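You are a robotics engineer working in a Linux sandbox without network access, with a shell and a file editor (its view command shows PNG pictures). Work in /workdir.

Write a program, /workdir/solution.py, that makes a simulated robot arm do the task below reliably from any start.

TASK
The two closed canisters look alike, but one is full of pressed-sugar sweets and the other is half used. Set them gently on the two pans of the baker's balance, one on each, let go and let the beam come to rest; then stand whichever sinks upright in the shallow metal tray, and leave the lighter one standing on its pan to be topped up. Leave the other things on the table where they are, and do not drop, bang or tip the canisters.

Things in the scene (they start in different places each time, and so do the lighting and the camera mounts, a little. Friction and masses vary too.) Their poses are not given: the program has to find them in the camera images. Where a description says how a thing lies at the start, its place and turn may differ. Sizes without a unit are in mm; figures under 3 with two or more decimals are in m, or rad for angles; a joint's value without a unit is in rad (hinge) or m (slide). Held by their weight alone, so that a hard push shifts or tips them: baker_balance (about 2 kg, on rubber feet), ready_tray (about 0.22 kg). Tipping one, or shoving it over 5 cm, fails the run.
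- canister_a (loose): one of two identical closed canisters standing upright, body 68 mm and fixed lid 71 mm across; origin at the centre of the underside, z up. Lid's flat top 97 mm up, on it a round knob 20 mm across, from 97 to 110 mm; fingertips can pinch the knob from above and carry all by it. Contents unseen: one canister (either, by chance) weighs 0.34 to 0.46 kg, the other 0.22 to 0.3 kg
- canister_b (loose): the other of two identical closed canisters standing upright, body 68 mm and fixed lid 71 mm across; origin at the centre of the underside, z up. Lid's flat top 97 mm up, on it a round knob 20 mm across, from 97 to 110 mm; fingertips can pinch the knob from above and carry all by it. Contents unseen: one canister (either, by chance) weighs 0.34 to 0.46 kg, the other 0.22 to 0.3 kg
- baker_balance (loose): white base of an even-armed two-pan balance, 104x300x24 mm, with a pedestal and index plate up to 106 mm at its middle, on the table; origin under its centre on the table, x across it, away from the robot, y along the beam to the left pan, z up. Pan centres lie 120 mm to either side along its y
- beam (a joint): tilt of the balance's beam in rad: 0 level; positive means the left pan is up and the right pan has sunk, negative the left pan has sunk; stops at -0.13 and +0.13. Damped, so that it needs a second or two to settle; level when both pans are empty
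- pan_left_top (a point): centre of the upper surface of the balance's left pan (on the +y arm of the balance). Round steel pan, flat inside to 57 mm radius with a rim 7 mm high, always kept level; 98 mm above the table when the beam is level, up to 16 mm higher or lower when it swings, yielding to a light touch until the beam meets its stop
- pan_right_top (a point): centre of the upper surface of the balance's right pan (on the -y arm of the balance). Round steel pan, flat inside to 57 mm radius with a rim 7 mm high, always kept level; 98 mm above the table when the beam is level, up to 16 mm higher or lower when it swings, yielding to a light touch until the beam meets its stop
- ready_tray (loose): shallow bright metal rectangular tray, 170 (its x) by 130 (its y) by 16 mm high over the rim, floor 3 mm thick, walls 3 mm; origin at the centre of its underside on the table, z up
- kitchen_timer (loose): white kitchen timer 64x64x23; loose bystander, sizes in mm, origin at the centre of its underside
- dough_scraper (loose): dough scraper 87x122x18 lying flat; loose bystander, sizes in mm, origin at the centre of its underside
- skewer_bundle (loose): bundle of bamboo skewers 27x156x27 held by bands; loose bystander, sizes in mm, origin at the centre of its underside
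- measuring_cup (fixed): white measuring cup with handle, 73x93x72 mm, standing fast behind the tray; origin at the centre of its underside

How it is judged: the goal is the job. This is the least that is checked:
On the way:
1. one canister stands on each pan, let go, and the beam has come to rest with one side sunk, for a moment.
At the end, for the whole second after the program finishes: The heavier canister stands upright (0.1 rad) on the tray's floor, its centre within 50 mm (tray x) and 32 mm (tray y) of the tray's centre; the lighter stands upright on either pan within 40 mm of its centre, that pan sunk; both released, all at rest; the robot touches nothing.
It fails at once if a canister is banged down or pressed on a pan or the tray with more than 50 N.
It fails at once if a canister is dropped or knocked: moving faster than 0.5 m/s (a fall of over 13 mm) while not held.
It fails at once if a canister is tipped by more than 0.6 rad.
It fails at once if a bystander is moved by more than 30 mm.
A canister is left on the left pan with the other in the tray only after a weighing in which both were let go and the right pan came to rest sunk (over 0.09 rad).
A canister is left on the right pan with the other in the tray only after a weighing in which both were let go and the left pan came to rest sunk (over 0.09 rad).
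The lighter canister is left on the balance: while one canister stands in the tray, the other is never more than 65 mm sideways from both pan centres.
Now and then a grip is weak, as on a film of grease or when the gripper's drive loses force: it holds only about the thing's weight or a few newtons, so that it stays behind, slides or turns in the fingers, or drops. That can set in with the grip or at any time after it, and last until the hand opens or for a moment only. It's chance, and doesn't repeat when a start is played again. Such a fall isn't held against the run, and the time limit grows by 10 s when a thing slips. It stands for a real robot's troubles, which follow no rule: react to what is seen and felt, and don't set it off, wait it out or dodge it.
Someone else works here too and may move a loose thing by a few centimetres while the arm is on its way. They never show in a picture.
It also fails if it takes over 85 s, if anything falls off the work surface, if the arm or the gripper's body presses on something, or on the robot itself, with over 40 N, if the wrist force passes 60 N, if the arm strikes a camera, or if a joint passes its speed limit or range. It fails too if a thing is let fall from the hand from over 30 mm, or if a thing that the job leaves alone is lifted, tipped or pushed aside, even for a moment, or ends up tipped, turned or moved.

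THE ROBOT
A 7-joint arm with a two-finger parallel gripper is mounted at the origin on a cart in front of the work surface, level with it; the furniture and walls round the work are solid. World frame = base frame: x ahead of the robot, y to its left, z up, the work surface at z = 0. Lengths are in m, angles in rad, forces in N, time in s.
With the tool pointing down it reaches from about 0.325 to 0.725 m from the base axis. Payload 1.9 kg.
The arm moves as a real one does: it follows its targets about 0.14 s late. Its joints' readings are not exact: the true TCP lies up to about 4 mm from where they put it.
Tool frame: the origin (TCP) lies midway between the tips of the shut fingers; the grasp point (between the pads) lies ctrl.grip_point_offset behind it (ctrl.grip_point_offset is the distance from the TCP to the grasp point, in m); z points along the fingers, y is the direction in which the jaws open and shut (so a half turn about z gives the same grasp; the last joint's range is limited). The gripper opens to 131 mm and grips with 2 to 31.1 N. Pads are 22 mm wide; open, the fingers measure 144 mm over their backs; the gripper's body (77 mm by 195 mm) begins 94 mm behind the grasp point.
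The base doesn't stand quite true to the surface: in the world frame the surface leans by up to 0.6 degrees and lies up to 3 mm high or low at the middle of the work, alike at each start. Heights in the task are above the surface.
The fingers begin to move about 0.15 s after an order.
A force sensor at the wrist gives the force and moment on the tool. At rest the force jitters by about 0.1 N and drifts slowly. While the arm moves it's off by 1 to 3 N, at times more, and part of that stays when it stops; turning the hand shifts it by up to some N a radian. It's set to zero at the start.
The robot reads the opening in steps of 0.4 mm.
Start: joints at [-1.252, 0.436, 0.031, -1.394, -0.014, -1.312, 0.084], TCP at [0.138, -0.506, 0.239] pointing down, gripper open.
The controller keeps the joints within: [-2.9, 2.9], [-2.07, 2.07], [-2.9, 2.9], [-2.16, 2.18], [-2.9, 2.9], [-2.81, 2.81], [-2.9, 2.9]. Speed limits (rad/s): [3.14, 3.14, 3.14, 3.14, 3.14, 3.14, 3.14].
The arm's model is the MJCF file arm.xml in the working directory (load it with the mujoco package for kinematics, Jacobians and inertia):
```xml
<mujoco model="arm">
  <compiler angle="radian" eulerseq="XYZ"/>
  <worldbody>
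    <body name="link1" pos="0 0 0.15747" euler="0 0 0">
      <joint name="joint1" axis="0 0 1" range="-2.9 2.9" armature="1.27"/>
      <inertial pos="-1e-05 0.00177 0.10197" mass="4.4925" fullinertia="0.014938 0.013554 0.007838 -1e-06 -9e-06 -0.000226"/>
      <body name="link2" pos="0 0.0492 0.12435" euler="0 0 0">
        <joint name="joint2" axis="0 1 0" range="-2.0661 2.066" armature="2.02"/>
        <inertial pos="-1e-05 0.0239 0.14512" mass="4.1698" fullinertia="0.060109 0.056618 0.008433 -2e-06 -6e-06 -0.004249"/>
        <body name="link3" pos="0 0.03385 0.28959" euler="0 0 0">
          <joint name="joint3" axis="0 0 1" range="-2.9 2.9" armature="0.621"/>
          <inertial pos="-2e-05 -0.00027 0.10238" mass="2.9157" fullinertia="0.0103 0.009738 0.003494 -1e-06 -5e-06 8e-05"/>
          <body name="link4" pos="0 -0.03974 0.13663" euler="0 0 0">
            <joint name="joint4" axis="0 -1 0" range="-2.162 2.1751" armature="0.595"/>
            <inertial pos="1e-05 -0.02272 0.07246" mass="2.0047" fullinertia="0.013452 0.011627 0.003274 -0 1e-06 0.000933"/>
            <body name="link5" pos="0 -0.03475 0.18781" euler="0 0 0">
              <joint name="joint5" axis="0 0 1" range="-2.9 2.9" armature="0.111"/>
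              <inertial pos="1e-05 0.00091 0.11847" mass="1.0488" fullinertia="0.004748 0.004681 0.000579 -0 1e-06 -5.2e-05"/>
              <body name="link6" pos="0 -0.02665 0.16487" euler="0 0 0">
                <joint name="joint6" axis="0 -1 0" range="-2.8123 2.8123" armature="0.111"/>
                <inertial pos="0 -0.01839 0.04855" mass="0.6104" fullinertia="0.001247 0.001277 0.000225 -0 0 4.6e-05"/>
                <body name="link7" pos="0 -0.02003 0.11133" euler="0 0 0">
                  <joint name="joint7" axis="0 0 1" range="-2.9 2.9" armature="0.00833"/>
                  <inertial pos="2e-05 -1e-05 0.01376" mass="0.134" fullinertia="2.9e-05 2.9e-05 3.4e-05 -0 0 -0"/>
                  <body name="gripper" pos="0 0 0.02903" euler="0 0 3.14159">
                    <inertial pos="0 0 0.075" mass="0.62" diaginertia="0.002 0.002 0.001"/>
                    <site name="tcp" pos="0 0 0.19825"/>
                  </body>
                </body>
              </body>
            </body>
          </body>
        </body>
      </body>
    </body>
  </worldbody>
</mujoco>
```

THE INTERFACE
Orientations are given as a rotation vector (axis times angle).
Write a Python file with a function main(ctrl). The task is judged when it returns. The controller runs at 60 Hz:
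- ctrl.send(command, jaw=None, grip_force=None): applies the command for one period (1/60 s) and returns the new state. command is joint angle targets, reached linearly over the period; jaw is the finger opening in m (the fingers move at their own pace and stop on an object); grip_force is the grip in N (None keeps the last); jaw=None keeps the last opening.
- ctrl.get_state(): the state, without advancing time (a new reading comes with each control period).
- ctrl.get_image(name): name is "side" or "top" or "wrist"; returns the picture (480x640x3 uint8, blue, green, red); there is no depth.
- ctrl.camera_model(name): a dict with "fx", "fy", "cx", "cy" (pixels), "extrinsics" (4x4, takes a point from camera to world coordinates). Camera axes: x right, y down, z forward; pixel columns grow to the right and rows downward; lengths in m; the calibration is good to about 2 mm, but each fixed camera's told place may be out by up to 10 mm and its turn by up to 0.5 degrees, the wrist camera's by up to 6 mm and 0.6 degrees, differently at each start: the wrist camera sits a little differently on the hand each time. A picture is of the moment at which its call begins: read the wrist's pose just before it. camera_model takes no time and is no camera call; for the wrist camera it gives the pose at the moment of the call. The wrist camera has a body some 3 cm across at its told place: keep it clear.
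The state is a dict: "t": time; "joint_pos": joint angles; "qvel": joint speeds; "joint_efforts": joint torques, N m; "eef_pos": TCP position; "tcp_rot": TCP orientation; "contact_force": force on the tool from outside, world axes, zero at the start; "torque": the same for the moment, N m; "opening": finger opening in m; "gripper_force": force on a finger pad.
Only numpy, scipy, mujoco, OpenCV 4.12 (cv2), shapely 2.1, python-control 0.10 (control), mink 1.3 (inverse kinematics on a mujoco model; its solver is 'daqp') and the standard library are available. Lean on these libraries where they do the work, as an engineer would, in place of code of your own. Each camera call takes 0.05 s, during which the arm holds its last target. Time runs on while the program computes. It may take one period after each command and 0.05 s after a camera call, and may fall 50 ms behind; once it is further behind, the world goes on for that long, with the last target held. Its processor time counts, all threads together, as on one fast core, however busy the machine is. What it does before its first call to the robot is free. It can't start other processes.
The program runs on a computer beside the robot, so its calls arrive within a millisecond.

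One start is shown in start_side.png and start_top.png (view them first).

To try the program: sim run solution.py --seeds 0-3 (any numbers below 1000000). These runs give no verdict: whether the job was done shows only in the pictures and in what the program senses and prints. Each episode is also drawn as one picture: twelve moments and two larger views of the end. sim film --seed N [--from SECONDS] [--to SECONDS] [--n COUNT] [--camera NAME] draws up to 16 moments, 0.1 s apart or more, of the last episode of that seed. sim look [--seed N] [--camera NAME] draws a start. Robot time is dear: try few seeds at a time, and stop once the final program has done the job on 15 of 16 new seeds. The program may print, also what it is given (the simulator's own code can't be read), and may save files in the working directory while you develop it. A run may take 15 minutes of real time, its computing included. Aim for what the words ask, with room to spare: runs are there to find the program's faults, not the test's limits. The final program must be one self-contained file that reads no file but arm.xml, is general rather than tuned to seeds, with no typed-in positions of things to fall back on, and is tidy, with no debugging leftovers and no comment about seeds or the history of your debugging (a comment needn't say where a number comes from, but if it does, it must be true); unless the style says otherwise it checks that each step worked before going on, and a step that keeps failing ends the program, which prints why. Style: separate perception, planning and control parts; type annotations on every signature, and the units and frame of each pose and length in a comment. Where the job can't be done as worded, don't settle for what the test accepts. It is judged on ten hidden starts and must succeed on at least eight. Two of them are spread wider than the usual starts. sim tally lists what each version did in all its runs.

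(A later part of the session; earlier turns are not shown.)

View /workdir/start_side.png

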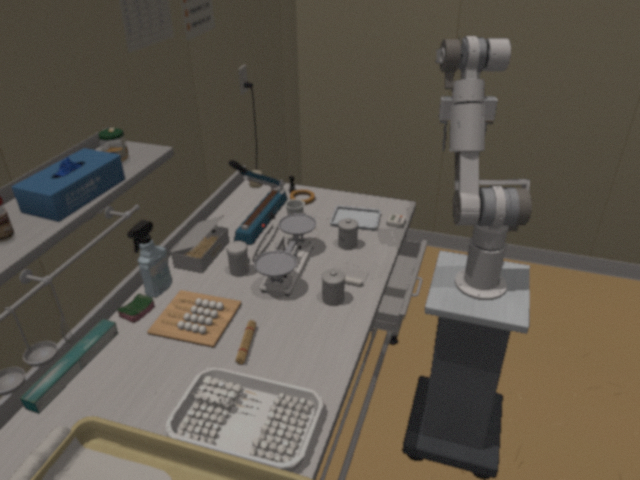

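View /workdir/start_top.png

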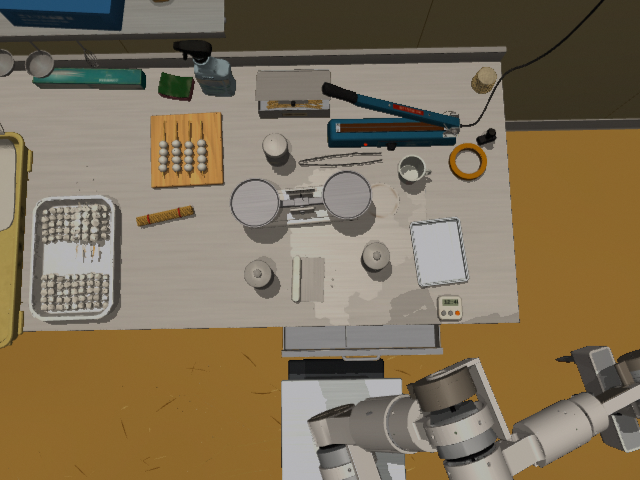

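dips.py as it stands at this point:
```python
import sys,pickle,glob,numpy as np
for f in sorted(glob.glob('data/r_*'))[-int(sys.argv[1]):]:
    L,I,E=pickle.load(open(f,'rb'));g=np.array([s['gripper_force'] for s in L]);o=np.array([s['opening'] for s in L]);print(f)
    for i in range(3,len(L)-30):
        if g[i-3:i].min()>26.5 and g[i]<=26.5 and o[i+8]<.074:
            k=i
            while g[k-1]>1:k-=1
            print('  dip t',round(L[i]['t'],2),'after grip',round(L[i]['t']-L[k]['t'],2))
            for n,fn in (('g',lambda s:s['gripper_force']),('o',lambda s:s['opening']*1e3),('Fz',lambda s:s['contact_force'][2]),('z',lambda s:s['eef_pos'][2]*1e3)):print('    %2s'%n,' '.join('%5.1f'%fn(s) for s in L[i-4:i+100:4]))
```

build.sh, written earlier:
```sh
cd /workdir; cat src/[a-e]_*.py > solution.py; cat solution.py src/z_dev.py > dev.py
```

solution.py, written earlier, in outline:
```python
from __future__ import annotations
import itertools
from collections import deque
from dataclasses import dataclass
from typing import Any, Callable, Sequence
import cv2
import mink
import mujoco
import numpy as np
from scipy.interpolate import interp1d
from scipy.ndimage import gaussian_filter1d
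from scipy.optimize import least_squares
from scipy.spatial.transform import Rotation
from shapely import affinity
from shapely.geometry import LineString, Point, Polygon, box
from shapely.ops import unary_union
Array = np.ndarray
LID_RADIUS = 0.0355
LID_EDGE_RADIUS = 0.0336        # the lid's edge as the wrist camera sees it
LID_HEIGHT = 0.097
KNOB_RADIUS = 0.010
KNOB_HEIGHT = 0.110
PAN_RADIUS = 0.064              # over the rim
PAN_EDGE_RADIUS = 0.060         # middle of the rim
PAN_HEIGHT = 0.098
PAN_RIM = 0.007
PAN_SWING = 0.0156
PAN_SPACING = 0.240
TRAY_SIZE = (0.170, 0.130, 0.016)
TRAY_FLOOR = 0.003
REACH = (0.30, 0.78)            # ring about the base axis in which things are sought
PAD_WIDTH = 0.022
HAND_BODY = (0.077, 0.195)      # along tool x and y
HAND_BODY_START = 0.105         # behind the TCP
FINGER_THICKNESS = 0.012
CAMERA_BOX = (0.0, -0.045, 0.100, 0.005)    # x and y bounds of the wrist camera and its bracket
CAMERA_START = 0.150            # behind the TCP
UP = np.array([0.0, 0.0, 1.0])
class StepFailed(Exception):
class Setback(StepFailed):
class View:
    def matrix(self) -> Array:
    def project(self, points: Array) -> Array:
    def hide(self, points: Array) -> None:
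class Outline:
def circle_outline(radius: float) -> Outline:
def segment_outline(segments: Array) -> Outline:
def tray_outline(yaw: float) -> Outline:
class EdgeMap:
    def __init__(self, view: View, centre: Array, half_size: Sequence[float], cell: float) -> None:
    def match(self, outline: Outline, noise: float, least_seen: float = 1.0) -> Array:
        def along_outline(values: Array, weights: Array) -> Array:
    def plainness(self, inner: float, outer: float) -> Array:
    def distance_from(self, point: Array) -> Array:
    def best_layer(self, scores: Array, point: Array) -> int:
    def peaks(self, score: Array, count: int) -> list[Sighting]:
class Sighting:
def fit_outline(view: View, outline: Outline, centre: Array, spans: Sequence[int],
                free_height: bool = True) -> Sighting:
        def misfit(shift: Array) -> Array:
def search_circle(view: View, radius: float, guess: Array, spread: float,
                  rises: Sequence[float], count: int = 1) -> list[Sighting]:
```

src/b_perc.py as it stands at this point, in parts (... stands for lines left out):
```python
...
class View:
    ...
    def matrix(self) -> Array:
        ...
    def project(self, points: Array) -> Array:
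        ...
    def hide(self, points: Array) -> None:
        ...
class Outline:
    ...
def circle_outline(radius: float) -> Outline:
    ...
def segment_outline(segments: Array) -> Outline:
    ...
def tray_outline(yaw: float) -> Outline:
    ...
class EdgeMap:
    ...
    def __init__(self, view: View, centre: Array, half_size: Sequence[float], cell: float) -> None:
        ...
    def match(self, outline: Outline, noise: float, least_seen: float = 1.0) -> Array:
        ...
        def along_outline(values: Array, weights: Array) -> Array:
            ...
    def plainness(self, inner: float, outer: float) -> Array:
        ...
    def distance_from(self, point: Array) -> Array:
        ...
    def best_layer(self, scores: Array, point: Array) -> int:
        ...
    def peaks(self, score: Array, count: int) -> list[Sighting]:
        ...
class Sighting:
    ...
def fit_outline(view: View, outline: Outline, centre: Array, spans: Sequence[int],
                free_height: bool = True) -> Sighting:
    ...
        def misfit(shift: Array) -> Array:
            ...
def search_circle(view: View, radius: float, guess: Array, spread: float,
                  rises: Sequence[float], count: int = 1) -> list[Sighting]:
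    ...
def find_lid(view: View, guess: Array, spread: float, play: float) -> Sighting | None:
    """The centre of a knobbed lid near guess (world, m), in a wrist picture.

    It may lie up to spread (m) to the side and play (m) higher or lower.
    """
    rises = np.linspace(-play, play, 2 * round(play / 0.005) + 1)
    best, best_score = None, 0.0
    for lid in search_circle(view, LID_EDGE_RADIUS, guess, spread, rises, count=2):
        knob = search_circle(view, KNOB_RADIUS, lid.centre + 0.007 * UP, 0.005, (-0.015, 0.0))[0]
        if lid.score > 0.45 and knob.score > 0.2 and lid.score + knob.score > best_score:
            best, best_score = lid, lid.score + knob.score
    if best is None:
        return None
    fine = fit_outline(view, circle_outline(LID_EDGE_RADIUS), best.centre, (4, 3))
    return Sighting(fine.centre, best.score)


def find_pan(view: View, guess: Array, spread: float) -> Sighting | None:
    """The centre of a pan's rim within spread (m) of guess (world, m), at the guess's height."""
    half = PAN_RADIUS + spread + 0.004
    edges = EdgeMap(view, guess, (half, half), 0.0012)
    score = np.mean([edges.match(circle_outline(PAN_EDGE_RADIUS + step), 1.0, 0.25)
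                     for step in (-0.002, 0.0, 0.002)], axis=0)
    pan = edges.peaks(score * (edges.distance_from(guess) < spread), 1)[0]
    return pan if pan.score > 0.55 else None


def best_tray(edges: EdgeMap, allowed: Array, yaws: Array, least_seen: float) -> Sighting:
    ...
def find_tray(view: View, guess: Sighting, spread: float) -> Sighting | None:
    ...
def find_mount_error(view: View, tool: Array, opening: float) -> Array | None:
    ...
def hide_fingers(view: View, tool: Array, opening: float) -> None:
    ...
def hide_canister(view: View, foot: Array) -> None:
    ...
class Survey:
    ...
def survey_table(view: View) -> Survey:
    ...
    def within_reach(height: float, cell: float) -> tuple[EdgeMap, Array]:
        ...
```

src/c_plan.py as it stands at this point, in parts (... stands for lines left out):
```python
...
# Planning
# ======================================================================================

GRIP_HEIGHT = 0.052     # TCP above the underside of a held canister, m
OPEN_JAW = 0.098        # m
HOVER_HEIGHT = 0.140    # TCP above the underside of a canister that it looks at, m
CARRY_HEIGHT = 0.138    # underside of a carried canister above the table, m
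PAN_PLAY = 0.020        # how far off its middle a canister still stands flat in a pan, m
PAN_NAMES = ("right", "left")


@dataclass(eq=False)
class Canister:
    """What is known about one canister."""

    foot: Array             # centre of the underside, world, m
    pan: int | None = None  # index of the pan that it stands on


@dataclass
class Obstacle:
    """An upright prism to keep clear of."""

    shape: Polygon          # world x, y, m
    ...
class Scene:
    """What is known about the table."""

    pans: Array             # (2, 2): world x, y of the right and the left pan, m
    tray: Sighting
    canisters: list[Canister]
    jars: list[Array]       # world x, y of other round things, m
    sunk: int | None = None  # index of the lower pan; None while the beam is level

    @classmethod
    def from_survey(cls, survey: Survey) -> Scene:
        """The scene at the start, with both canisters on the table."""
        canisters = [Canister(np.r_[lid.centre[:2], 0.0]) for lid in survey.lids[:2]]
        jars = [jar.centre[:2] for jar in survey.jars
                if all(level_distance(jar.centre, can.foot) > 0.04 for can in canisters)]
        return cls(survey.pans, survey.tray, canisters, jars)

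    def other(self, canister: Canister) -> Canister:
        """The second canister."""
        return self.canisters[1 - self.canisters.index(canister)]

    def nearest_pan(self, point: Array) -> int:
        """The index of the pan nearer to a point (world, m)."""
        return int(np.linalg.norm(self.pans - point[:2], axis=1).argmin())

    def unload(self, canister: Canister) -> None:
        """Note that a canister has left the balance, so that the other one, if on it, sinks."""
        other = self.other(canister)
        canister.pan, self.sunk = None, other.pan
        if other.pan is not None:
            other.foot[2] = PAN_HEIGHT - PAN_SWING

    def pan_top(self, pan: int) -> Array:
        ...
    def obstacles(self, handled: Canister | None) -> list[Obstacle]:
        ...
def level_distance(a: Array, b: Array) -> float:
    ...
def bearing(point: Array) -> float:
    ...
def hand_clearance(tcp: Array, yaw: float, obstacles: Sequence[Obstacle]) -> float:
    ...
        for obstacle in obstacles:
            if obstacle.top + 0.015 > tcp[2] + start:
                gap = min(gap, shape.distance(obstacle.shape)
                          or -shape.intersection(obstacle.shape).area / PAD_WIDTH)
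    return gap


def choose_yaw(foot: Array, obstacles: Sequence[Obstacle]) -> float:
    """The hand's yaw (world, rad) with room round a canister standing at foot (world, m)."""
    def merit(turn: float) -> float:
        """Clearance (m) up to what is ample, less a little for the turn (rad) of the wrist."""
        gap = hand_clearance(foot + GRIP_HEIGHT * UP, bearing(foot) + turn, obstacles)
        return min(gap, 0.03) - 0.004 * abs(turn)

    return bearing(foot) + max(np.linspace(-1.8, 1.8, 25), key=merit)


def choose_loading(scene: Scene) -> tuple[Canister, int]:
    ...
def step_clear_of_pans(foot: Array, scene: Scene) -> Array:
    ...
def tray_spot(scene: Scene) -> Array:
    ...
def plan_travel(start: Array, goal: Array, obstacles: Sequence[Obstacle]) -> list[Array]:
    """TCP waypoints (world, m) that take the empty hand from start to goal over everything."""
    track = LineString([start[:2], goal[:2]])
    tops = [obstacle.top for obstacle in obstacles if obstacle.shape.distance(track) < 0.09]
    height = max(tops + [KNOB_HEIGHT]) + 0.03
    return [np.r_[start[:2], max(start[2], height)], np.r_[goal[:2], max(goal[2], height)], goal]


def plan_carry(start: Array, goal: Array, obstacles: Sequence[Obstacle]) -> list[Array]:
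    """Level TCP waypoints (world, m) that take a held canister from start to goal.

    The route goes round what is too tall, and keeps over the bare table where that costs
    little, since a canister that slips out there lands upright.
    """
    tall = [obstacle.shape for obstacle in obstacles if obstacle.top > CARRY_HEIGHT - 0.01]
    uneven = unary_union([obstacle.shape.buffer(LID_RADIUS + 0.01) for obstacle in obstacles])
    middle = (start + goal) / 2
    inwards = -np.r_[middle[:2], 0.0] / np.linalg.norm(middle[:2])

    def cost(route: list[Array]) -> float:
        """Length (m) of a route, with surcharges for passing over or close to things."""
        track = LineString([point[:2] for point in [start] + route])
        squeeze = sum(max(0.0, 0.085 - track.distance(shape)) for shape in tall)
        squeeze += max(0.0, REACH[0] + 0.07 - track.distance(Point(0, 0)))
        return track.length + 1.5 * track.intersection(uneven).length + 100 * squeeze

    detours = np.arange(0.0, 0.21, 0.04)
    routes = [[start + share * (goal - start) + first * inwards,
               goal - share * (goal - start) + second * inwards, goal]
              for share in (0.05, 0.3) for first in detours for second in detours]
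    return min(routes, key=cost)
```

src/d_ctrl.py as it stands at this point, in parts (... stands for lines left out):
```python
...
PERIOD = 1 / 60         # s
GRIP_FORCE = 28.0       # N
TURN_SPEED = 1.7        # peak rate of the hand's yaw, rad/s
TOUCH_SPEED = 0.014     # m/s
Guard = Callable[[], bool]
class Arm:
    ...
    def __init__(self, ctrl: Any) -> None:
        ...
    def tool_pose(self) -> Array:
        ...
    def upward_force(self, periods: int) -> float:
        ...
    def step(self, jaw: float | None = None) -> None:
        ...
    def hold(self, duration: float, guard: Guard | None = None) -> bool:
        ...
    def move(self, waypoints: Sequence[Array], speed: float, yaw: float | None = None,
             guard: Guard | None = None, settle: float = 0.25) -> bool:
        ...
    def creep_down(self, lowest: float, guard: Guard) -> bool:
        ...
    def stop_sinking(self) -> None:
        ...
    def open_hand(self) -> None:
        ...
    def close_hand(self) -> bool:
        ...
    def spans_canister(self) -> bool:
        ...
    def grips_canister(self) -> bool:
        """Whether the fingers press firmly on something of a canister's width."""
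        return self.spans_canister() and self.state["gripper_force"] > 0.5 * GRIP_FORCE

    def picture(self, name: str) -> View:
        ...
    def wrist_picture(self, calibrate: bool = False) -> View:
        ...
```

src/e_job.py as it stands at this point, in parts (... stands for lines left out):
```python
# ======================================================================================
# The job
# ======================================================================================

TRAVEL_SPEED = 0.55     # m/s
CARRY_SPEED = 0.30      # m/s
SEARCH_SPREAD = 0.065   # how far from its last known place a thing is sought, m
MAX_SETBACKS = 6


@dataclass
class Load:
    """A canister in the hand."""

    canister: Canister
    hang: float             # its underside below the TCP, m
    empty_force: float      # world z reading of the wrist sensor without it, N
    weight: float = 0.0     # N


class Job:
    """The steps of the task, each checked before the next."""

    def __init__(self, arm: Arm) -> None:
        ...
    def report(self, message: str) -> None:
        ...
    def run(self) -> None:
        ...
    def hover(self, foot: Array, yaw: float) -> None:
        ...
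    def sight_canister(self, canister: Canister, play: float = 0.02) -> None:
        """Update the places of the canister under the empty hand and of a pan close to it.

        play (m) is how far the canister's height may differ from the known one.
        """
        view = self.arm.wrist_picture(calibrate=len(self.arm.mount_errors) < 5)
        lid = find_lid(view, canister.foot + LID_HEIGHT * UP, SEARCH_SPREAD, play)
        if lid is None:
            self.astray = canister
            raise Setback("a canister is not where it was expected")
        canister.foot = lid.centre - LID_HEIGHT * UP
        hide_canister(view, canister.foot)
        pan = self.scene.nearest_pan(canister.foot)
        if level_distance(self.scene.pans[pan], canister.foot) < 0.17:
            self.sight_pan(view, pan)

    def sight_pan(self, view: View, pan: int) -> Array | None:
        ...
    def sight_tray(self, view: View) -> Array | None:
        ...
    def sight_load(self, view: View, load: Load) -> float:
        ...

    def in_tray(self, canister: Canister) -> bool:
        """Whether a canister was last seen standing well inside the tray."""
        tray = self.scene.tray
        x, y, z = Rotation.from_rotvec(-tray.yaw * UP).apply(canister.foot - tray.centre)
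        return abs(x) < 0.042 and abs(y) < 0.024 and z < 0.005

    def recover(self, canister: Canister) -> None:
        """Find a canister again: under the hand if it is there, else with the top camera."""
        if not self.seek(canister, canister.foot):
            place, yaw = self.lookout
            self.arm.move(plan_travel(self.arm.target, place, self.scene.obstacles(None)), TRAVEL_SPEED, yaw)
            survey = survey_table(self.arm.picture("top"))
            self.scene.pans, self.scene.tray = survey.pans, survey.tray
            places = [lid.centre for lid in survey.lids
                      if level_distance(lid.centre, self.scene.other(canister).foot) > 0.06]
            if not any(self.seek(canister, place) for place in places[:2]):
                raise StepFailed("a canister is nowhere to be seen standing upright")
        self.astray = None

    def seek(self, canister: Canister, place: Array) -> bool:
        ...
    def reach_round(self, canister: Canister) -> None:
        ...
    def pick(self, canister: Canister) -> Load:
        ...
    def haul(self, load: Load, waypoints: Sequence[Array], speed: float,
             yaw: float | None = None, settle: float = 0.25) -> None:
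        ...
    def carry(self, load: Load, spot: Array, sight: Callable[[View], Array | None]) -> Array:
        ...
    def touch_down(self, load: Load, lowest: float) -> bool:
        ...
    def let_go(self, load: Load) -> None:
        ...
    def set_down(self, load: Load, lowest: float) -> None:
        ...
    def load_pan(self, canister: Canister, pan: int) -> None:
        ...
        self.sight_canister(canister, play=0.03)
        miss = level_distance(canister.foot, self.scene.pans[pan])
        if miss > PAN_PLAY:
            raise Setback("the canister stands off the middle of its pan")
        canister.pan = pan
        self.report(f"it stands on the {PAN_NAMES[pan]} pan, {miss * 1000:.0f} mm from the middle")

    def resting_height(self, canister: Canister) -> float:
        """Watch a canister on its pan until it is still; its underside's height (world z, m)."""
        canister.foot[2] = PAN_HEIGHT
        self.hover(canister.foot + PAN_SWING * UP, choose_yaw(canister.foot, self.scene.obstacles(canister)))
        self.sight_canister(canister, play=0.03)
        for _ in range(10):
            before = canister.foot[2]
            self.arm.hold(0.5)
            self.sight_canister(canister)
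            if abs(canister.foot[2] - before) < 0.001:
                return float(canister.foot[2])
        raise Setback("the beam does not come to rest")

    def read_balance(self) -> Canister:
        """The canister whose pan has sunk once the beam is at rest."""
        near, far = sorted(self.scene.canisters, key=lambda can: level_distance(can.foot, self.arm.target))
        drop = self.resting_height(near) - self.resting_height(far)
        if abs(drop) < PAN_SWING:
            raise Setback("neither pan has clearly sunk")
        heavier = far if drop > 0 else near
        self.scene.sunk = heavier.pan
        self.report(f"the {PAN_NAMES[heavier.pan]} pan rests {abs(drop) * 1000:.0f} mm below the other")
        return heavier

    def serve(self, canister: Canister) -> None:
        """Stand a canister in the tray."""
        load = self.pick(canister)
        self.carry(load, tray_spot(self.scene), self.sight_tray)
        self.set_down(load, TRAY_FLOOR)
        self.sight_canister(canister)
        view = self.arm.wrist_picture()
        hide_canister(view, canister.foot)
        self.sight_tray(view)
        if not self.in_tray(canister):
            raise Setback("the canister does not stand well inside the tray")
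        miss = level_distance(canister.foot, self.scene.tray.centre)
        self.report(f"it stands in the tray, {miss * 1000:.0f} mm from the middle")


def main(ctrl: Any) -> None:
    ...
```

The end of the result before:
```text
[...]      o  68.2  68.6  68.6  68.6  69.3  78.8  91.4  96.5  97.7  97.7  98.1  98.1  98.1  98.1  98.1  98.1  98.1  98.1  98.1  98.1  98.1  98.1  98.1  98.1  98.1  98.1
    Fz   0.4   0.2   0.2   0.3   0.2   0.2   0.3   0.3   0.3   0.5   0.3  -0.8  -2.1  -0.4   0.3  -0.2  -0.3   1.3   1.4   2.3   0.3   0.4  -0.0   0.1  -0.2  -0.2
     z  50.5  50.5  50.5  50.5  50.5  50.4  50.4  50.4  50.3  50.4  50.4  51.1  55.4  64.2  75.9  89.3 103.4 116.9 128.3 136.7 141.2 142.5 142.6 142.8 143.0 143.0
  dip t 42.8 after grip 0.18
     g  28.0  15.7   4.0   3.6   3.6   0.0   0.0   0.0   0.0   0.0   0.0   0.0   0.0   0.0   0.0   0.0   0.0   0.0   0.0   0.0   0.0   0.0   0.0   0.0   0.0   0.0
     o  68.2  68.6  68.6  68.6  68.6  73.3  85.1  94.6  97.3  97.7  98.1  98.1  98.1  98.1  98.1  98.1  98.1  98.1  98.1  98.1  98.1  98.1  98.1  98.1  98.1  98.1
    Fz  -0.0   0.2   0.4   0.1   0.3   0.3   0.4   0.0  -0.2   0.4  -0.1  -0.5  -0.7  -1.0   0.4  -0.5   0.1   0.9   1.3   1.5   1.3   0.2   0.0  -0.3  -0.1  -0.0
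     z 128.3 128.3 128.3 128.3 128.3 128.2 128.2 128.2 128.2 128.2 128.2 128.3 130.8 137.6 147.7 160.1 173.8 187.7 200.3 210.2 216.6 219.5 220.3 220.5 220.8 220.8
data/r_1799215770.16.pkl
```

```bash
cd /workdir; cat > marg.py <<'E'
import pickle,glob,sys
from solution import *
np.set_printoptions(precision=2,suppress=True,linewidth=200)
for f in sorted(glob.glob('data/r_*'))[-int(sys.argv[1]):]:
    L,I,E=pickle.load(open(f,'rb'));A=[];B=[];C=[]
    for i in I:
        if 'pose' not in i:continue
        M=i['m'];s=i['s'];T=np.eye(4);T[:3,:3]=Rotation.from_rotvec(s['tcp_rot']).as_matrix();T[:3,3]=s['eef_pos']
        v=View(cv2.GaussianBlur(i['im'].astype(np.float32),(0,0),.8),np.array([[M['fx'],0,M['cx']],[0,M['fy'],M['cy']],[0,0,1]]),i['pose'],np.ones((480,640),np.uint8));hide_fingers(v,T,s['opening'])
        for n,r,P in i['res']:
            if not r:continue
            if n=='find_lid':
                l=search_circle(v,LID_EDGE_RADIUS,r[0],.065,np.linspace(-.02,.02,9),2)
                A.append([x for q in l for x in (q.score,search_circle(v,KNOB_RADIUS,q.centre+.007*UP,.005,(-.015,0))[0].score)])
            v.clear=np.unpackbits(i['clear']).reshape(480,640)
            if n=='find_pan':
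                e=EdgeMap(v,r[0],(.16,.16),.0012);sc=np.mean([e.match(circle_outline(.06+d),1,.25) for d in (-.002,0,.002)],0);d=e.distance_from(r[0]);B.append([r[1],sc[(d>.015)&(d<.09)].max()])
            if n=='find_tray':
                e=EdgeMap(v,r[0],(.19,.19),.002);d=e.distance_from(r[0]);C.append([r[1],best_tray(e,(d>.015)&(d<.08),r[2]+np.linspace(-.4,.4,17),.55).score])
    A=np.array(A);B=np.array(B);print('lid min',A[:,:2].min(0),'false max',A[:,2:].max(0),'pan',B[:,0].min().round(2),B[:,1].max().round(2),'tray',np.array(C).ravel())
E
python marg.py 6; python show.py data/r_1799215770.16.pkl >/dev/null
```

View /workdir/pics/film_9_20.png

View /workdir/m1.png

```text
lid min [0.67 0.23] false max [0.51 0.26] pan 0.86 0.72 tray [0.74 0.61 0.78 0.55]
lid min [0.67 0.22] false max [0.43 0.31] pan 0.66 0.52 tray [0.7  0.47 0.75 0.55]
lid min [0.77 0.57] false max [0.48 0.64] pan 0.75 0.55 tray [0.84 0.77 0.87 0.71]
lid min [0.82 0.41] false max [0.67 0.62] pan 0.7 0.57 tray [0.95 0.59 0.93 0.81 0.92 0.69]
lid min [0.72 0.36] false max [0.41 0.33] pan 0.59 0.6 tray [0.97 0.85 0.93 0.8 ]
lid min [0.72 0.36] false max [0.61 0.35] pan 0.87 0.47 tray [0.94 0.81 0.88 0.66]
```

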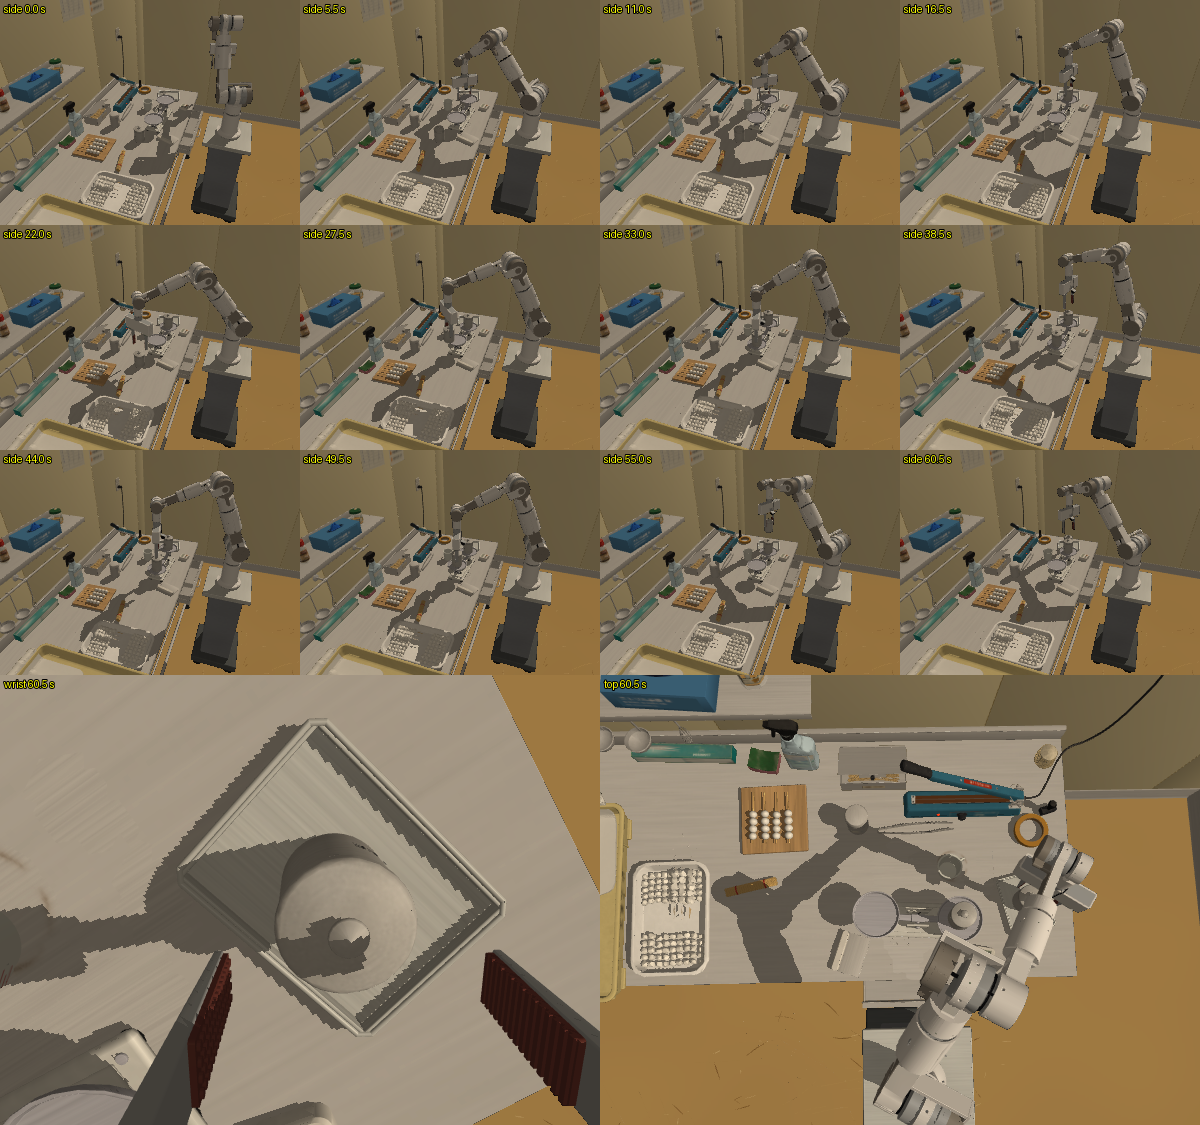

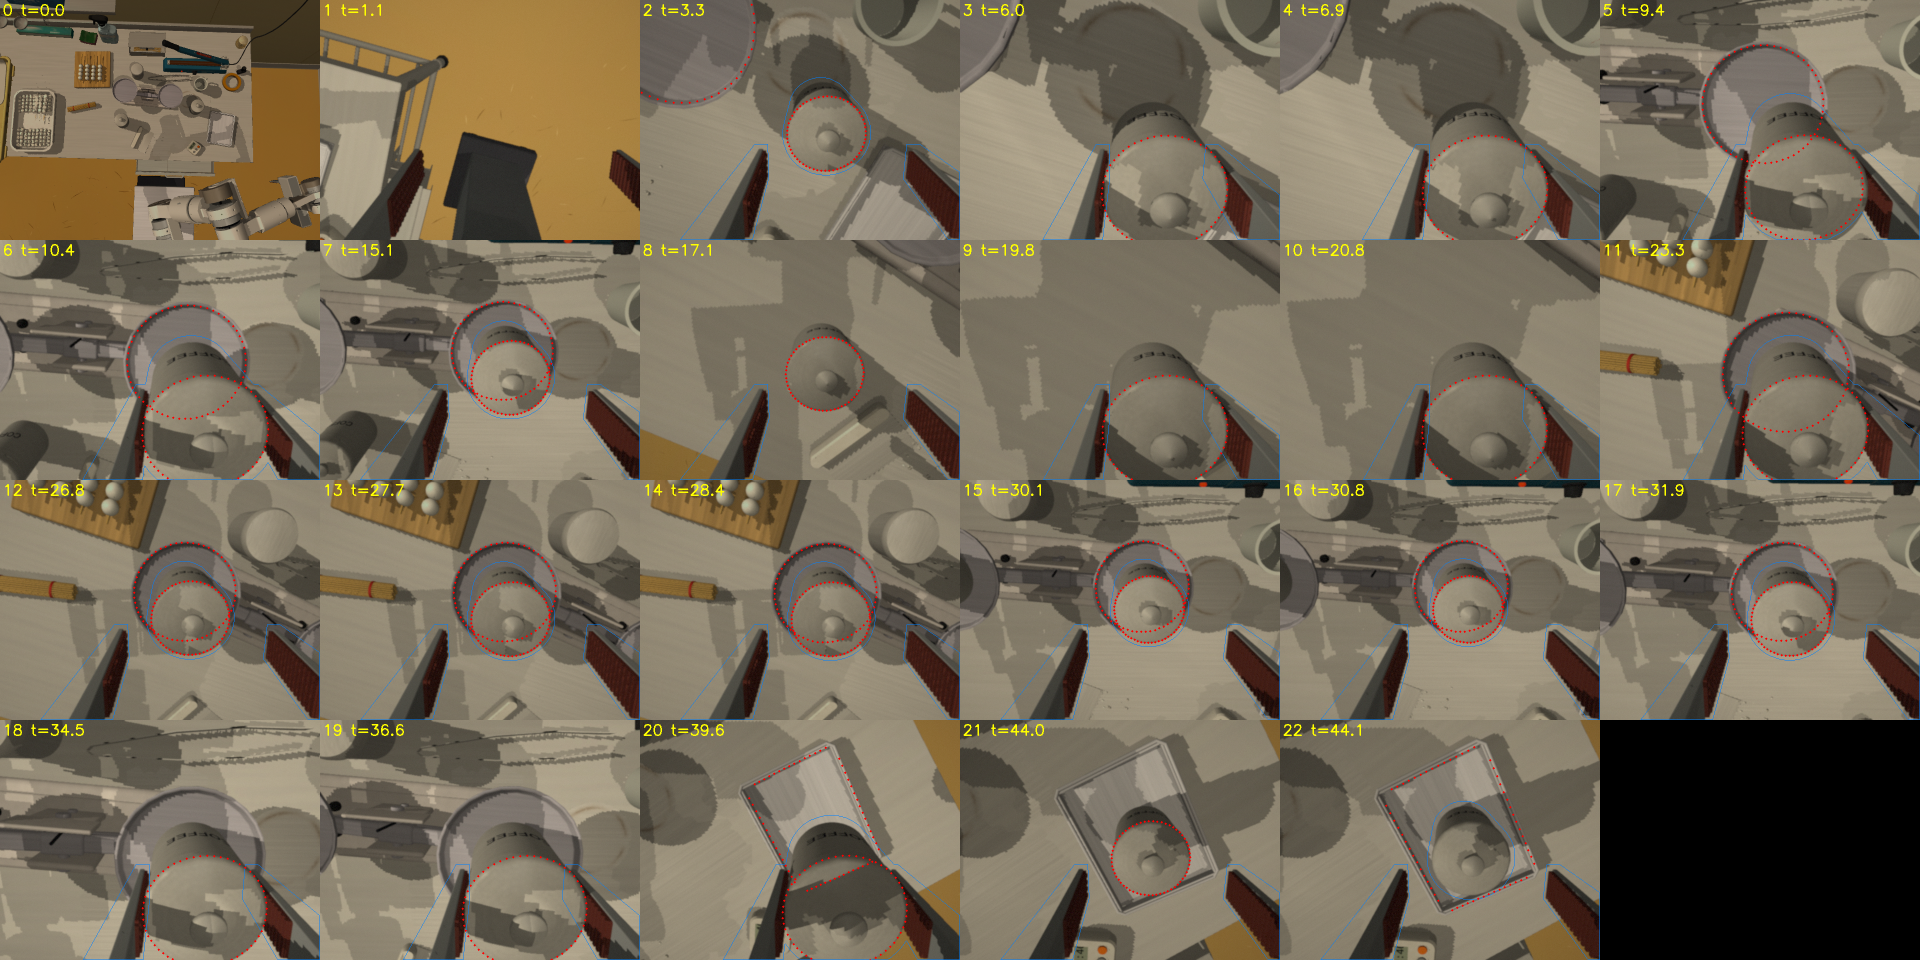

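```bash
cd /workdir; python - <<'E'
def sub(f,*pairs):
    s=open(f).read()
    for a,b in pairs:
        assert s.count(a)==1,(f,a,s.count(a)); s=s.replace(a,b)
    open(f,'w').write(s)
sub('src/b_perc.py',
("    best, best_score = None, 0.0\n","    best, best_score = None, 0.75\n"),
("lid.score > 0.45 and knob.score > 0.2 and lid.score","lid.score > 0.48 and lid.score"),
("step), 1.0, 0.25)","step), 1.0, 0.35)"),("pan.score > 0.55","pan.score > 0.45"))
sub('src/c_plan.py',
("    sunk: int | None = None  #","    front: float            # least world x at which the table is known to lie, m\n    sunk: int | None = None  #"),
("        return cls(survey.pans, survey.tray, canisters, jars)","        front = min(survey.tray.centre[0], *survey.pans[:, 0], *(can.foot[0] for can in canisters))\n        return cls(survey.pans, survey.tray, canisters, jars, front - LID_RADIUS)"),
("    def unload(",'''    def move_balance(self, pans: Array) -> None:
        """Note new places of the pans (world x, y, m); what stands on them goes along."""
        for canister in self.canisters:
            if canister.pan is not None:
                canister.foot[:2] += (pans - self.pans)[canister.pan]
        self.pans = pans

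    def note_tilt(self, canister: Canister) -> None:
        """Note which pan is down from the height of a canister that stands on the balance."""
        pan, other = self.nearest_pan(canister.foot), self.other(canister)
        self.sunk = pan if canister.foot[2] < PAN_HEIGHT or other.pan is None else 1 - pan
        if other.pan is not None:
            other.foot[2] = self.pan_top(other.pan)[2]

    def unload('''),
('''    pan: int | None = None  # index of the pan that it stands on
''','''    pan: int | None = None  # index of the pan that it stands well on

    def on_balance(self) -> bool:
        """Whether it stands at the height of the pans."""
        return bool(self.foot[2] > PAN_HEIGHT / 2)
'''),
('''    track = LineString([start[:2], goal[:2]])
''','''    middle = (start[:2] + goal[:2]) / 2
    middle *= max(1.0, EASY_RADIUS / np.linalg.norm(middle))
    track = LineString([start[:2], middle, goal[:2]])
'''),
('''    return [np.r_[start[:2], max(start[2], height)], np.r_[goal[:2], max(goal[2], height)], goal]''',
'''    first, last = max(start[2], height), max(goal[2], height)
    return [np.r_[start[:2], first], np.r_[middle, (first + last) / 2], np.r_[goal[:2], last], goal]'''),
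("PAN_PLAY = ","EASY_RADIUS = 0.36      # the hand passes the base axis no closer than this, m\nPAN_PLAY = "),
("def plan_carry(start: Array, goal: Array, obstacles: Sequence[Obstacle]) ->","def plan_carry(start: Array, goal: Array, obstacles: Sequence[Obstacle],\n               front: float) ->"),
("slips out there lands upright.\n","slips out there lands upright. It shuns world x less than\n    front (m), where the table may end.\n"),
("REACH[0] + 0.07 - track.distance(Point(0, 0)))\n        return track.length + 1.5 * track.intersection(uneven).length + 100 * squeeze","EASY_RADIUS - track.distance(Point(0, 0)))\n        overhang = max(0.0, front - track.bounds[0])\n        return track.length + 1.5 * track.intersection(uneven).length + 20 * overhang + 100 * squeeze"),
('''    tall = [obstacle.shape''','''    if level_distance(start, goal) < 0.1:
        return [goal]
    tall = [obstacle.shape'''),
('''def choose_yaw(foot: Array, obstacles: Sequence[Obstacle]) -> float:
    """The hand's yaw (world, rad) with room round a canister standing at foot (world, m)."""
''','''def choose_yaw(foot: Array, obstacles: Sequence[Obstacle], liked: float | None = None) -> float:
    """The hand's yaw (world, rad) with room round a canister standing at foot (world, m).

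    It lies near the liked yaw (world, rad), or else near the middle of the wrist's range.
    """
    liked_turn = 0.0 if liked is None else liked - bearing(foot)

'''),("0.004 * abs(turn)","0.004 * abs(turn - liked_turn)"))
sub('src/d_ctrl.py',("> 0.5 * GRIP_FORCE","> 0.8 * GRIP_FORCE"))
s=open('src/e_job.py').read()
a=s.index('    def recover(');b=s.index('    def resting_height')
s=s[:a]+'''    def survey_again(self) -> Survey:
        """Take the empty hand out of the top camera's way and look over the whole table."""
        arm, (place, yaw) = self.arm, self.lookout
        arm.move(plan_travel(arm.target, place, self.scene.obstacles(None)), TRAVEL_SPEED, yaw)
        survey = survey_table(arm.picture("top"))
        self.scene.move_balance(survey.pans)
        self.scene.tray = survey.tray
        return survey

    def recover(self, canister: Canister) -> None:
        """Find a canister again: under the hand if it is there, else with the top camera."""
        if not self.seek(canister, canister.foot):
            places = [lid.centre for lid in self.survey_again().lids
                      if level_distance(lid.centre, self.scene.other(canister).foot) > 0.06]
            if not any(self.seek(canister, place) for place in places[:2]):
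                raise StepFailed("a canister is nowhere to be seen standing upright")
        self.astray = None

    def seek(self, canister: Canister, place: Array) -> bool:
        """Look for a canister near a place (world, m), on the table or on a pan."""
        scene, other = self.scene, self.scene.other(canister)
        pan = scene.nearest_pan(place)
        heights = [0.005, PAN_HEIGHT] if level_distance(place, scene.pans[pan]) < 0.11 else [0.005]
        self.hover(np.r_[place[:2], heights[-1] + 0.025], bearing(place))
        view = self.arm.wrist_picture()
        lids = [find_lid(view, np.r_[place[:2], z + LID_HEIGHT], 0.09, 0.03) for z in heights]
        lids = [lid for lid in lids if lid and level_distance(lid.centre, other.foot) > 0.05]
        if not lids:
            return False
        canister.foot = max(lids, key=lambda lid: lid.score).centre - LID_HEIGHT * UP
        canister.pan = None
        if canister.on_balance():
            scene.note_tilt(canister)
            hide_canister(view, canister.foot)
            self.sight_pan(view, pan)
            if level_distance(canister.foot, scene.pans[pan]) < PAN_PLAY:
                canister.pan = pan
        return True

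    # ----- handling -----

    def line_up(self, canister: Canister) -> None:
        """Bring the open hand straight over a canister, turned so that the fingers have room."""
        arm, scene = self.arm, self.scene
        yaw = choose_yaw(canister.foot, scene.obstacles(canister))
        for _ in range(4):
            self.hover(canister.foot, yaw)
            self.sight_canister(canister)
            yaw = choose_yaw(canister.foot, scene.obstacles(canister), arm.yaw)
            if level_distance(canister.foot, arm.target) < 0.02 and abs(yaw - arm.yaw) < 0.5:
                arm.move([np.r_[canister.foot[:2], arm.target[2]]], CARRY_SPEED, yaw, settle=0.0)
                return
        raise Setback("the hand cannot be lined up with a canister")

    def reach_round(self, canister: Canister) -> Load:
        """Lower the lined-up hand round a canister and check that it is between the pads."""
        arm = self.arm
        above, free = arm.target, arm.upward_force(20)
        if arm.move([canister.foot + GRIP_HEIGHT * UP], DESCENT_SPEED,
                    guard=lambda: arm.upward_force(2) > free + BUMP_FORCE):
            lid = find_lid(arm.wrist_picture(), canister.foot + LID_HEIGHT * UP, 0.04, 0.015)
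            if lid is None or level_distance(lid.centre, arm.state["eef_pos"]) < 0.009:
                foot = canister.foot if lid is None else lid.centre - LID_HEIGHT * UP
                return Load(canister, arm.state["eef_pos"][2] - foot[2], arm.yaw, arm.upward_force(6))
            trouble = "the canister is not between the pads"
        else:
            arm.stop_sinking()
            trouble = "the fingers met something on the way down"
        arm.move([above], CARRY_SPEED)
        raise Setback(trouble)

    def pick(self, canister: Canister) -> Load:
        """Grip a canister and raise it just off its support, checking that it comes along."""
        arm = self.arm
        self.line_up(canister)
        load = self.reach_round(canister)
        grip, hang = arm.target, load.hang
        follows = canister.on_balance() and self.scene.other(canister).on_balance()
        raised = grip + (TRIAL_LIFT + 2 * PAN_SWING * follows) * UP     # a loaded beam follows
        for _ in range(5):
            if arm.close_hand() and arm.move([raised], 0.05, guard=lambda: not arm.grips_canister()):
                load.weight = load.empty_force - arm.upward_force(6)
                if self.sight_load(arm.wrist_picture(), load) < 0.007 and load.weight > 1.2:
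                    if canister.on_balance():
                        canister.foot[2] += 2 * PAN_SWING * follows
                        self.scene.unload(canister)
                    self.report(f"picked up a canister of {load.weight:.1f} N")
                    return load
            self.report("the grip is weak: gripping anew")
            if arm.target[2] > grip[2] + 0.001:
                self.lower(load, [grip], 0.04)
            arm.open_hand()
            arm.move([grip], DESCENT_SPEED, settle=0.0)
            load.hang = hang
        self.let_go(load)
        raise Setback("the fingers do not get a firm grip")

    def check_held(self, load: Load) -> None:
        """If the canister has left the fingers, draw the hand clear and raise a setback."""
        arm = self.arm
        if arm.spans_canister():
            return
        load.canister.foot = np.r_[arm.state["eef_pos"][:2], 0.0]
        self.astray = load.canister
        arm.open_hand()
        arm.move([arm.target + 0.06 * UP], CARRY_SPEED)
        raise Setback("the canister slipped out of the fingers")

    def haul(self, load: Load, waypoints: Sequence[Array], speed: float,
             yaw: float | None = None, settle: float = 0.25) -> None:
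        """Move as Arm.move does while feeling the grip.

        If the grip weakens while the canister is still near where it stood, it is put back.
        Further on, the goal is the quickest place to set it down.
        """
        arm = self.arm

        def must_stop() -> bool:
            """Whether the canister is gone or should go back."""
            near_home = level_distance(arm.target, load.canister.foot) < 0.05
            return not (arm.grips_canister() if near_home else arm.spans_canister())

        if not arm.move(waypoints, speed, yaw, must_stop, settle):
            self.check_held(load)
            self.put_back(load)
            raise Setback("the grip weakened, so the canister was put back")

    def lower(self, load: Load, waypoints: Sequence[Array], speed: float) -> None:
        """Sink along TCP waypoints (world, m) at speed (m/s), stopping early on a touch."""
        arm = self.arm

        def must_stop() -> bool:
            """Whether the canister presses on something or is gone."""
            return arm.upward_force(2) > load.empty_force + BUMP_FORCE or not arm.spans_canister()

        if not arm.move(waypoints, speed, guard=must_stop):
            arm.stop_sinking()

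    def put_back(self, load: Load) -> None:
        """Stand the held canister where it was taken from."""
        arm, canister = self.arm, load.canister
        over = np.r_[canister.foot[:2], arm.target[2]]
        if level_distance(over, arm.target) > 0.003:
            route = plan_carry(arm.target, over, self.scene.obstacles(canister), self.scene.front)
            arm.move(route, CARRY_SPEED, load.yaw, lambda: not arm.spans_canister(), settle=0.0)
            self.check_held(load)
        self.set_down(load, canister.foot)
        self.astray = canister

    def carry(self, load: Load, spot: Array, sight: Callable[[View], Array | None]) -> Array:
        """Bring the held canister over a spot (world, m) and return where that spot now is.

        sight finds the spot anew in a wrist picture, since it may have been moved.
        """
        arm, canister, scene = self.arm, load.canister, self.scene
        if not canister.on_balance() and (step := step_clear_of_pans(canister.foot, scene)).any():
            canister.foot = canister.foot + step
            self.haul(load, [arm.target + step], 0.05, settle=0.0)
        self.haul(load, [np.r_[arm.target[:2], CARRY_HEIGHT + load.hang]], CARRY_SPEED, settle=0.0)
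        aside = np.zeros(2)     # shift that keeps the canister from hiding the spot, world, m
        for _ in range(4):
            obstacles = scene.obstacles(canister)
            over = np.r_[spot[:2] + aside, CARRY_HEIGHT + load.hang]
            self.haul(load, plan_carry(arm.target, over, obstacles, scene.front), CARRY_SPEED,
                      choose_yaw(spot, obstacles))
            view = arm.wrist_picture()
            self.sight_load(view, load)
            hide_canister(view, arm.state["eef_pos"] - load.hang * UP)
            seen = sight(view)
            if seen is None:
                aside = -0.035 * np.array([np.cos(arm.yaw), np.sin(arm.yaw)])
            elif level_distance(seen, spot) < 0.02:
                self.haul(load, [np.r_[seen[:2], over[2]]], CARRY_SPEED, settle=0.0)
                return seen
            else:
                spot = seen
        self.put_back(load)
        self.survey_again()
        raise Setback("the place for the canister is not where it was expected")

    def set_down(self, load: Load, spot: Array) -> None:
        """Lower the held canister onto a spot (world, m) until its weight is borne, and let go."""
        arm = self.arm
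        near = np.r_[spot[:2], min(spot[2] + load.hang + 0.008, arm.target[2])]
        self.lower(load, [near], DESCENT_SPEED)
        borne = min(arm.upward_force(6) + 0.9 * load.weight, load.empty_force + 0.5)
        lowest = min(spot[2], PAN_HEIGHT - PAN_SWING) + load.hang - 0.02
        touched = arm.creep_down(lowest, lambda: arm.upward_force(3) > borne or not arm.spans_canister())
        self.check_held(load)
        if not touched and arm.upward_force(20) < load.empty_force - load.weight / 2:
            raise StepFailed("nothing bears the canister where it should stand")
        self.let_go(load)

    def let_go(self, load: Load) -> None:
        """Open the hand and draw it up clear of the canister, which a pan may yet raise."""
        arm, canister = self.arm, load.canister
        canister.foot = arm.target - load.hang * UP
        clear = canister.foot + (HOVER_HEIGHT + 0.005) * UP
        if canister.on_balance() and self.scene.other(canister).on_balance():
            clear[2] = PAN_HEIGHT + PAN_SWING + HOVER_HEIGHT
        arm.open_hand()
        arm.move([clear], CARRY_SPEED)

    # ----- the steps -----

    def load_pan(self, canister: Canister, pan: int) -> None:
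        """Stand a canister on the pan of that index."""
        load = self.pick(canister)
        spot = self.carry(load, self.scene.pan_top(pan), lambda view: self.sight_pan(view, pan))
        self.set_down(load, spot)
        canister.foot[2] = PAN_HEIGHT
        self.sight_canister(canister, play=0.03)
        miss = level_distance(canister.foot, self.scene.pans[pan])
        if miss > PAN_PLAY:
            raise Setback("the canister stands off the middle of its pan")
        canister.pan = pan
        self.report(f"it stands on the {PAN_NAMES[pan]} pan, {miss * 1000:.0f} mm from the middle")

'''+s[b:]
open('src/e_job.py','w').write(s)
sub('src/e_job.py',
("SEARCH_SPREAD = ","DESCENT_SPEED = 0.14    # m/s\nTRIAL_LIFT = 0.012      # m\nBUMP_FORCE = 4.0        # N\nSEARCH_SPREAD = "),
("    empty_force: float ","    yaw: float              # of the hand at the grip, world, rad\n    empty_force: float "),
('''        if level_distance(self.scene.pans[pan], canister.foot) < 0.17:''','''        if canister.on_balance():
            self.scene.note_tilt(canister)
        if level_distance(self.scene.pans[pan], canister.foot) < 0.14:'''),
('''        self.carry(load, tray_spot(self.scene), self.sight_tray)
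        self.set_down(load, TRAY_FLOOR)
''','''        self.set_down(load, self.carry(load, tray_spot(self.scene), self.sight_tray))
'''),
('''        self.hover(canister.foot + PAN_SWING * UP, choose_yaw(canister.foot, self.scene.obstacles(canister)))''','''        yaw = choose_yaw(canister.foot, self.scene.obstacles(canister))
        self.hover(canister.foot + PAN_SWING * UP, yaw)'''),
('''        near, far = sorted(self.scene.canisters, key=lambda can: level_distance(can.foot, self.arm.target))''','''        near, far = sorted(self.scene.canisters,
                           key=lambda can: level_distance(can.foot, self.arm.target))'''))
E
sh build.sh
# bench test of the recovery branches: only the readings handed to the program are falsified; the real grip stays firm
cat dev.py - > fake.py <<'E'
_send=_C.send; _st=dict(n=0,until=0)
def _s(s,q,**k):
    st=dict(_send(s,q,**k));z=st['eef_pos'][2]
    if st['gripper_force']>20 and _st['n']==0 and z>.13:_st.update(n=1,until=st['t']+.5)
    if st['t']<_st['until']:st['gripper_force']=8.
    return st
_C.send=_s
_seek=Job.seek;_k=[0]
def _sk(self,c,p):
    _k[0]+=1
    return _seek(self,c,p) if _k[0]>1 else False
Job.seek=_sk
E
sim run fake.py --seeds 24; sim run dev.py --seeds 11; sim run dev.py --seeds 25; sim run dev.py --seeds 39; python dips.py 4
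```

```text
seed 24: ran (64.63 s, 4.34 s of it while the program computed)
  peaks (forces smoothed over 0.04 s; joint_speed as a share of its limit): {'wrist_N': 4.5, 'joint_speed': 0.57}; upsets: ['baker_balance was moved 35 mm at 25.2 s']
  printed:
    [  6.1 s] the grip is weak: gripping anew
    [  8.3 s] picked up a canister of 3.5 N
    [ 13.2 s] setback: the grip weakened, so the canister was put back
    [ 23.3 s] picked up a canister of 3.4 N
    [ 32.1 s] it stands on the right pan, 1 mm from the middle
    [ 38.0 s] picked up a canister of 2.5 N
    [ 44.7 s] it stands on the left pan, 1 mm from the middle
    [ 48.7 s] the right pan rests 28 mm below the other
    [ 54.3 s] picked up a canister of 4.1 N
    [ 63.1 s] it stands in the tray, 4 mm from the middle
    [ 63.1 s] done
    data/r_1799217849.70.pkl
seed 24 drawn, picture: /workdir/pics/film_11_24.png
1 run
seed 11: ran (50.38 s, 2.81 s of it while the program computed)
  peaks (forces smoothed over 0.04 s; joint_speed as a share of its limit): {'wrist_N': 4.72, 'joint_speed': 0.5}
  printed:
    [  8.7 s] picked up a canister of 4.2 N
    [ 16.4 s] it stands on the left pan, 3 mm from the middle
    [ 22.4 s] picked up a canister of 3.0 N
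    [ 29.4 s] it stands on the right pan, 3 mm from the middle
    [ 33.4 s] the left pan rests 32 mm below the other
    [ 39.0 s] picked up a canister of 3.7 N
    [ 48.9 s] it stands in the tray, 2 mm from the middle
    [ 48.9 s] done
    data/r_1799217913.26.pkl
seed 11 drawn, picture: /workdir/pics/film_12_11.png
1 run
seed 25: ran (47.85 s, 2.55 s of it while the program computed)
  peaks (forces smoothed over 0.04 s; joint_speed as a share of its limit): {'wrist_N': 4.84, 'joint_speed': 0.63}
  printed:
    [  7.5 s] picked up a canister of 3.9 N
    [ 15.1 s] it stands on the left pan, 1 mm from the middle
    [ 20.6 s] picked up a canister of 2.8 N
    [ 26.9 s] it stands on the right pan, 0 mm from the middle
    [ 30.9 s] the left pan rests 31 mm below the other
    [ 36.5 s] picked up a canister of 4.6 N
    [ 46.3 s] it stands in the tray, 2 mm from the middle
    [ 46.3 s] done
    data/r_1799217966.66.pkl
seed 25 drawn, picture: /workdir/pics/film_13_25.png
1 run
seed 39: ran (46.01 s, 2.58 s of it while the program computed)
  peaks (forces smoothed over 0.04 s; joint_speed as a share of its limit): {'wrist_N': 5.17, 'joint_speed': 0.48}
  printed:
    [  7.0 s] picked up a canister of 4.4 N
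    [ 14.6 s] it stands on the right pan, 0 mm from the middle
    [ 19.4 s] the grip is weak: gripping anew
    [ 21.6 s] picked up a canister of 2.8 N
    [ 27.9 s] it stands on the left pan, 2 mm from the middle
    [ 31.9 s] the right pan rests 29 mm below the other
    [ 37.5 s] picked up a canister of 4.2 N
    [ 44.5 s] it stands in the tray, 3 mm from the middle
    [ 44.5 s] done
    data/r_1799218023.44.pkl
seed 39 drawn, picture: /workdir/pics/film_14_39.png
1 run
data/r_1799217849.70.pkl
  dip t 6.03 after grip 0.2
     g  28.0  16.4   9.7   9.4   9.3   0.0   0.0   0.0   0.0   0.0   0.0   0.0   0.0   0.0   0.0   0.0   0.0   0.0   0.0  28.0  28.0  28.0  28.0  28.0  28.0  28.0
     o  67.8  68.2  68.2  68.2  68.2  72.9  84.7  94.6  97.3  97.7  98.1  98.1  98.1  98.1  98.1  98.1  98.1  90.6  78.0  67.8  67.8  67.8  67.8  67.8  67.8  67.8
    Fz  -0.4  -1.0   0.1  -0.2   0.0  -0.0   0.0   0.3   0.2   0.1  -0.1   0.1   0.1  -0.4  -0.3  -0.1   0.1   0.1  -0.2  -0.1  -0.5  -0.6  -0.4  -0.5  -0.3  -0.2
     z  53.2  53.3  53.2  53.2  53.2  53.1  53.1  53.2  53.1  53.2  53.1  53.1  53.1  53.1  53.1  53.1  53.1  53.1  53.1  53.1  53.1  53.1  53.1  53.1  53.1  53.1
  dip t 52.39 after grip 0.17
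     g  28.0  26.3  22.9  22.7  22.7  22.7  22.7  22.7  22.7  22.7  22.7  22.7  22.7  22.7  22.7  22.7  22.7  22.7  22.7  22.7  22.7  28.0  28.0  28.0  28.0  28.0
     o  67.8  67.8  67.8  67.8  67.8  67.8  67.8  67.8  67.8  67.8  67.8  67.8  67.8  67.8  67.8  67.8  67.8  67.8  67.8  67.8  67.8  67.8  67.8  67.8  67.8  67.8
    Fz   0.3   0.3   0.2   0.4   0.4   0.3   0.1   0.0   0.0  -1.4  -2.1  -1.8  -1.7  -2.3  -1.9  -2.1  -2.2  -1.9  -1.2  -1.5  -1.5  -3.7  -3.6  -3.8  -3.5  -3.2
     z 134.3 134.3 134.3 134.3 134.3 134.3 134.3 134.3 134.4 134.9 136.5 138.9 141.5 144.5 147.6 150.9 154.3 157.7 161.0 164.2 167.1 169.5 171.5 173.7 175.3 176.4
data/r_1799217913.26.pkl
data/r_1799217966.66.pkl
data/r_1799218023.44.pkl
  dip t 19.32 after grip 0.22
     g  28.0  23.6  20.2  20.1   0.2   0.0   0.0   0.0   0.0   0.0   0.0   0.0   0.0   0.0   0.0   0.0   0.0   0.0   0.0  28.0  28.0  28.0  28.0  28.0  28.0  28.0
     o  68.2  68.2  68.2  68.2  69.0  78.4  91.0  96.1  97.7  97.7  98.1  98.1  98.1  98.1  98.1  98.1  95.7  84.7  71.3  68.2  68.2  68.2  68.2  68.2  68.2  68.2
    Fz   0.5   0.3   0.5   0.2   0.2  -0.0   0.2   0.4  -0.0   0.1  -0.2   0.3   0.1  -0.1   0.0   0.0   0.1   0.0  -0.0   0.0  -0.1  -0.0   0.0   0.0   0.0   0.1
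     z  52.0  52.0  52.0  52.0  52.0  51.9  52.0  51.9  51.9  52.0  51.9  52.0  51.9  51.9  51.9  51.9  51.9  51.9  51.9  51.9  52.0  51.9  51.9  51.9  51.9  52.0
```

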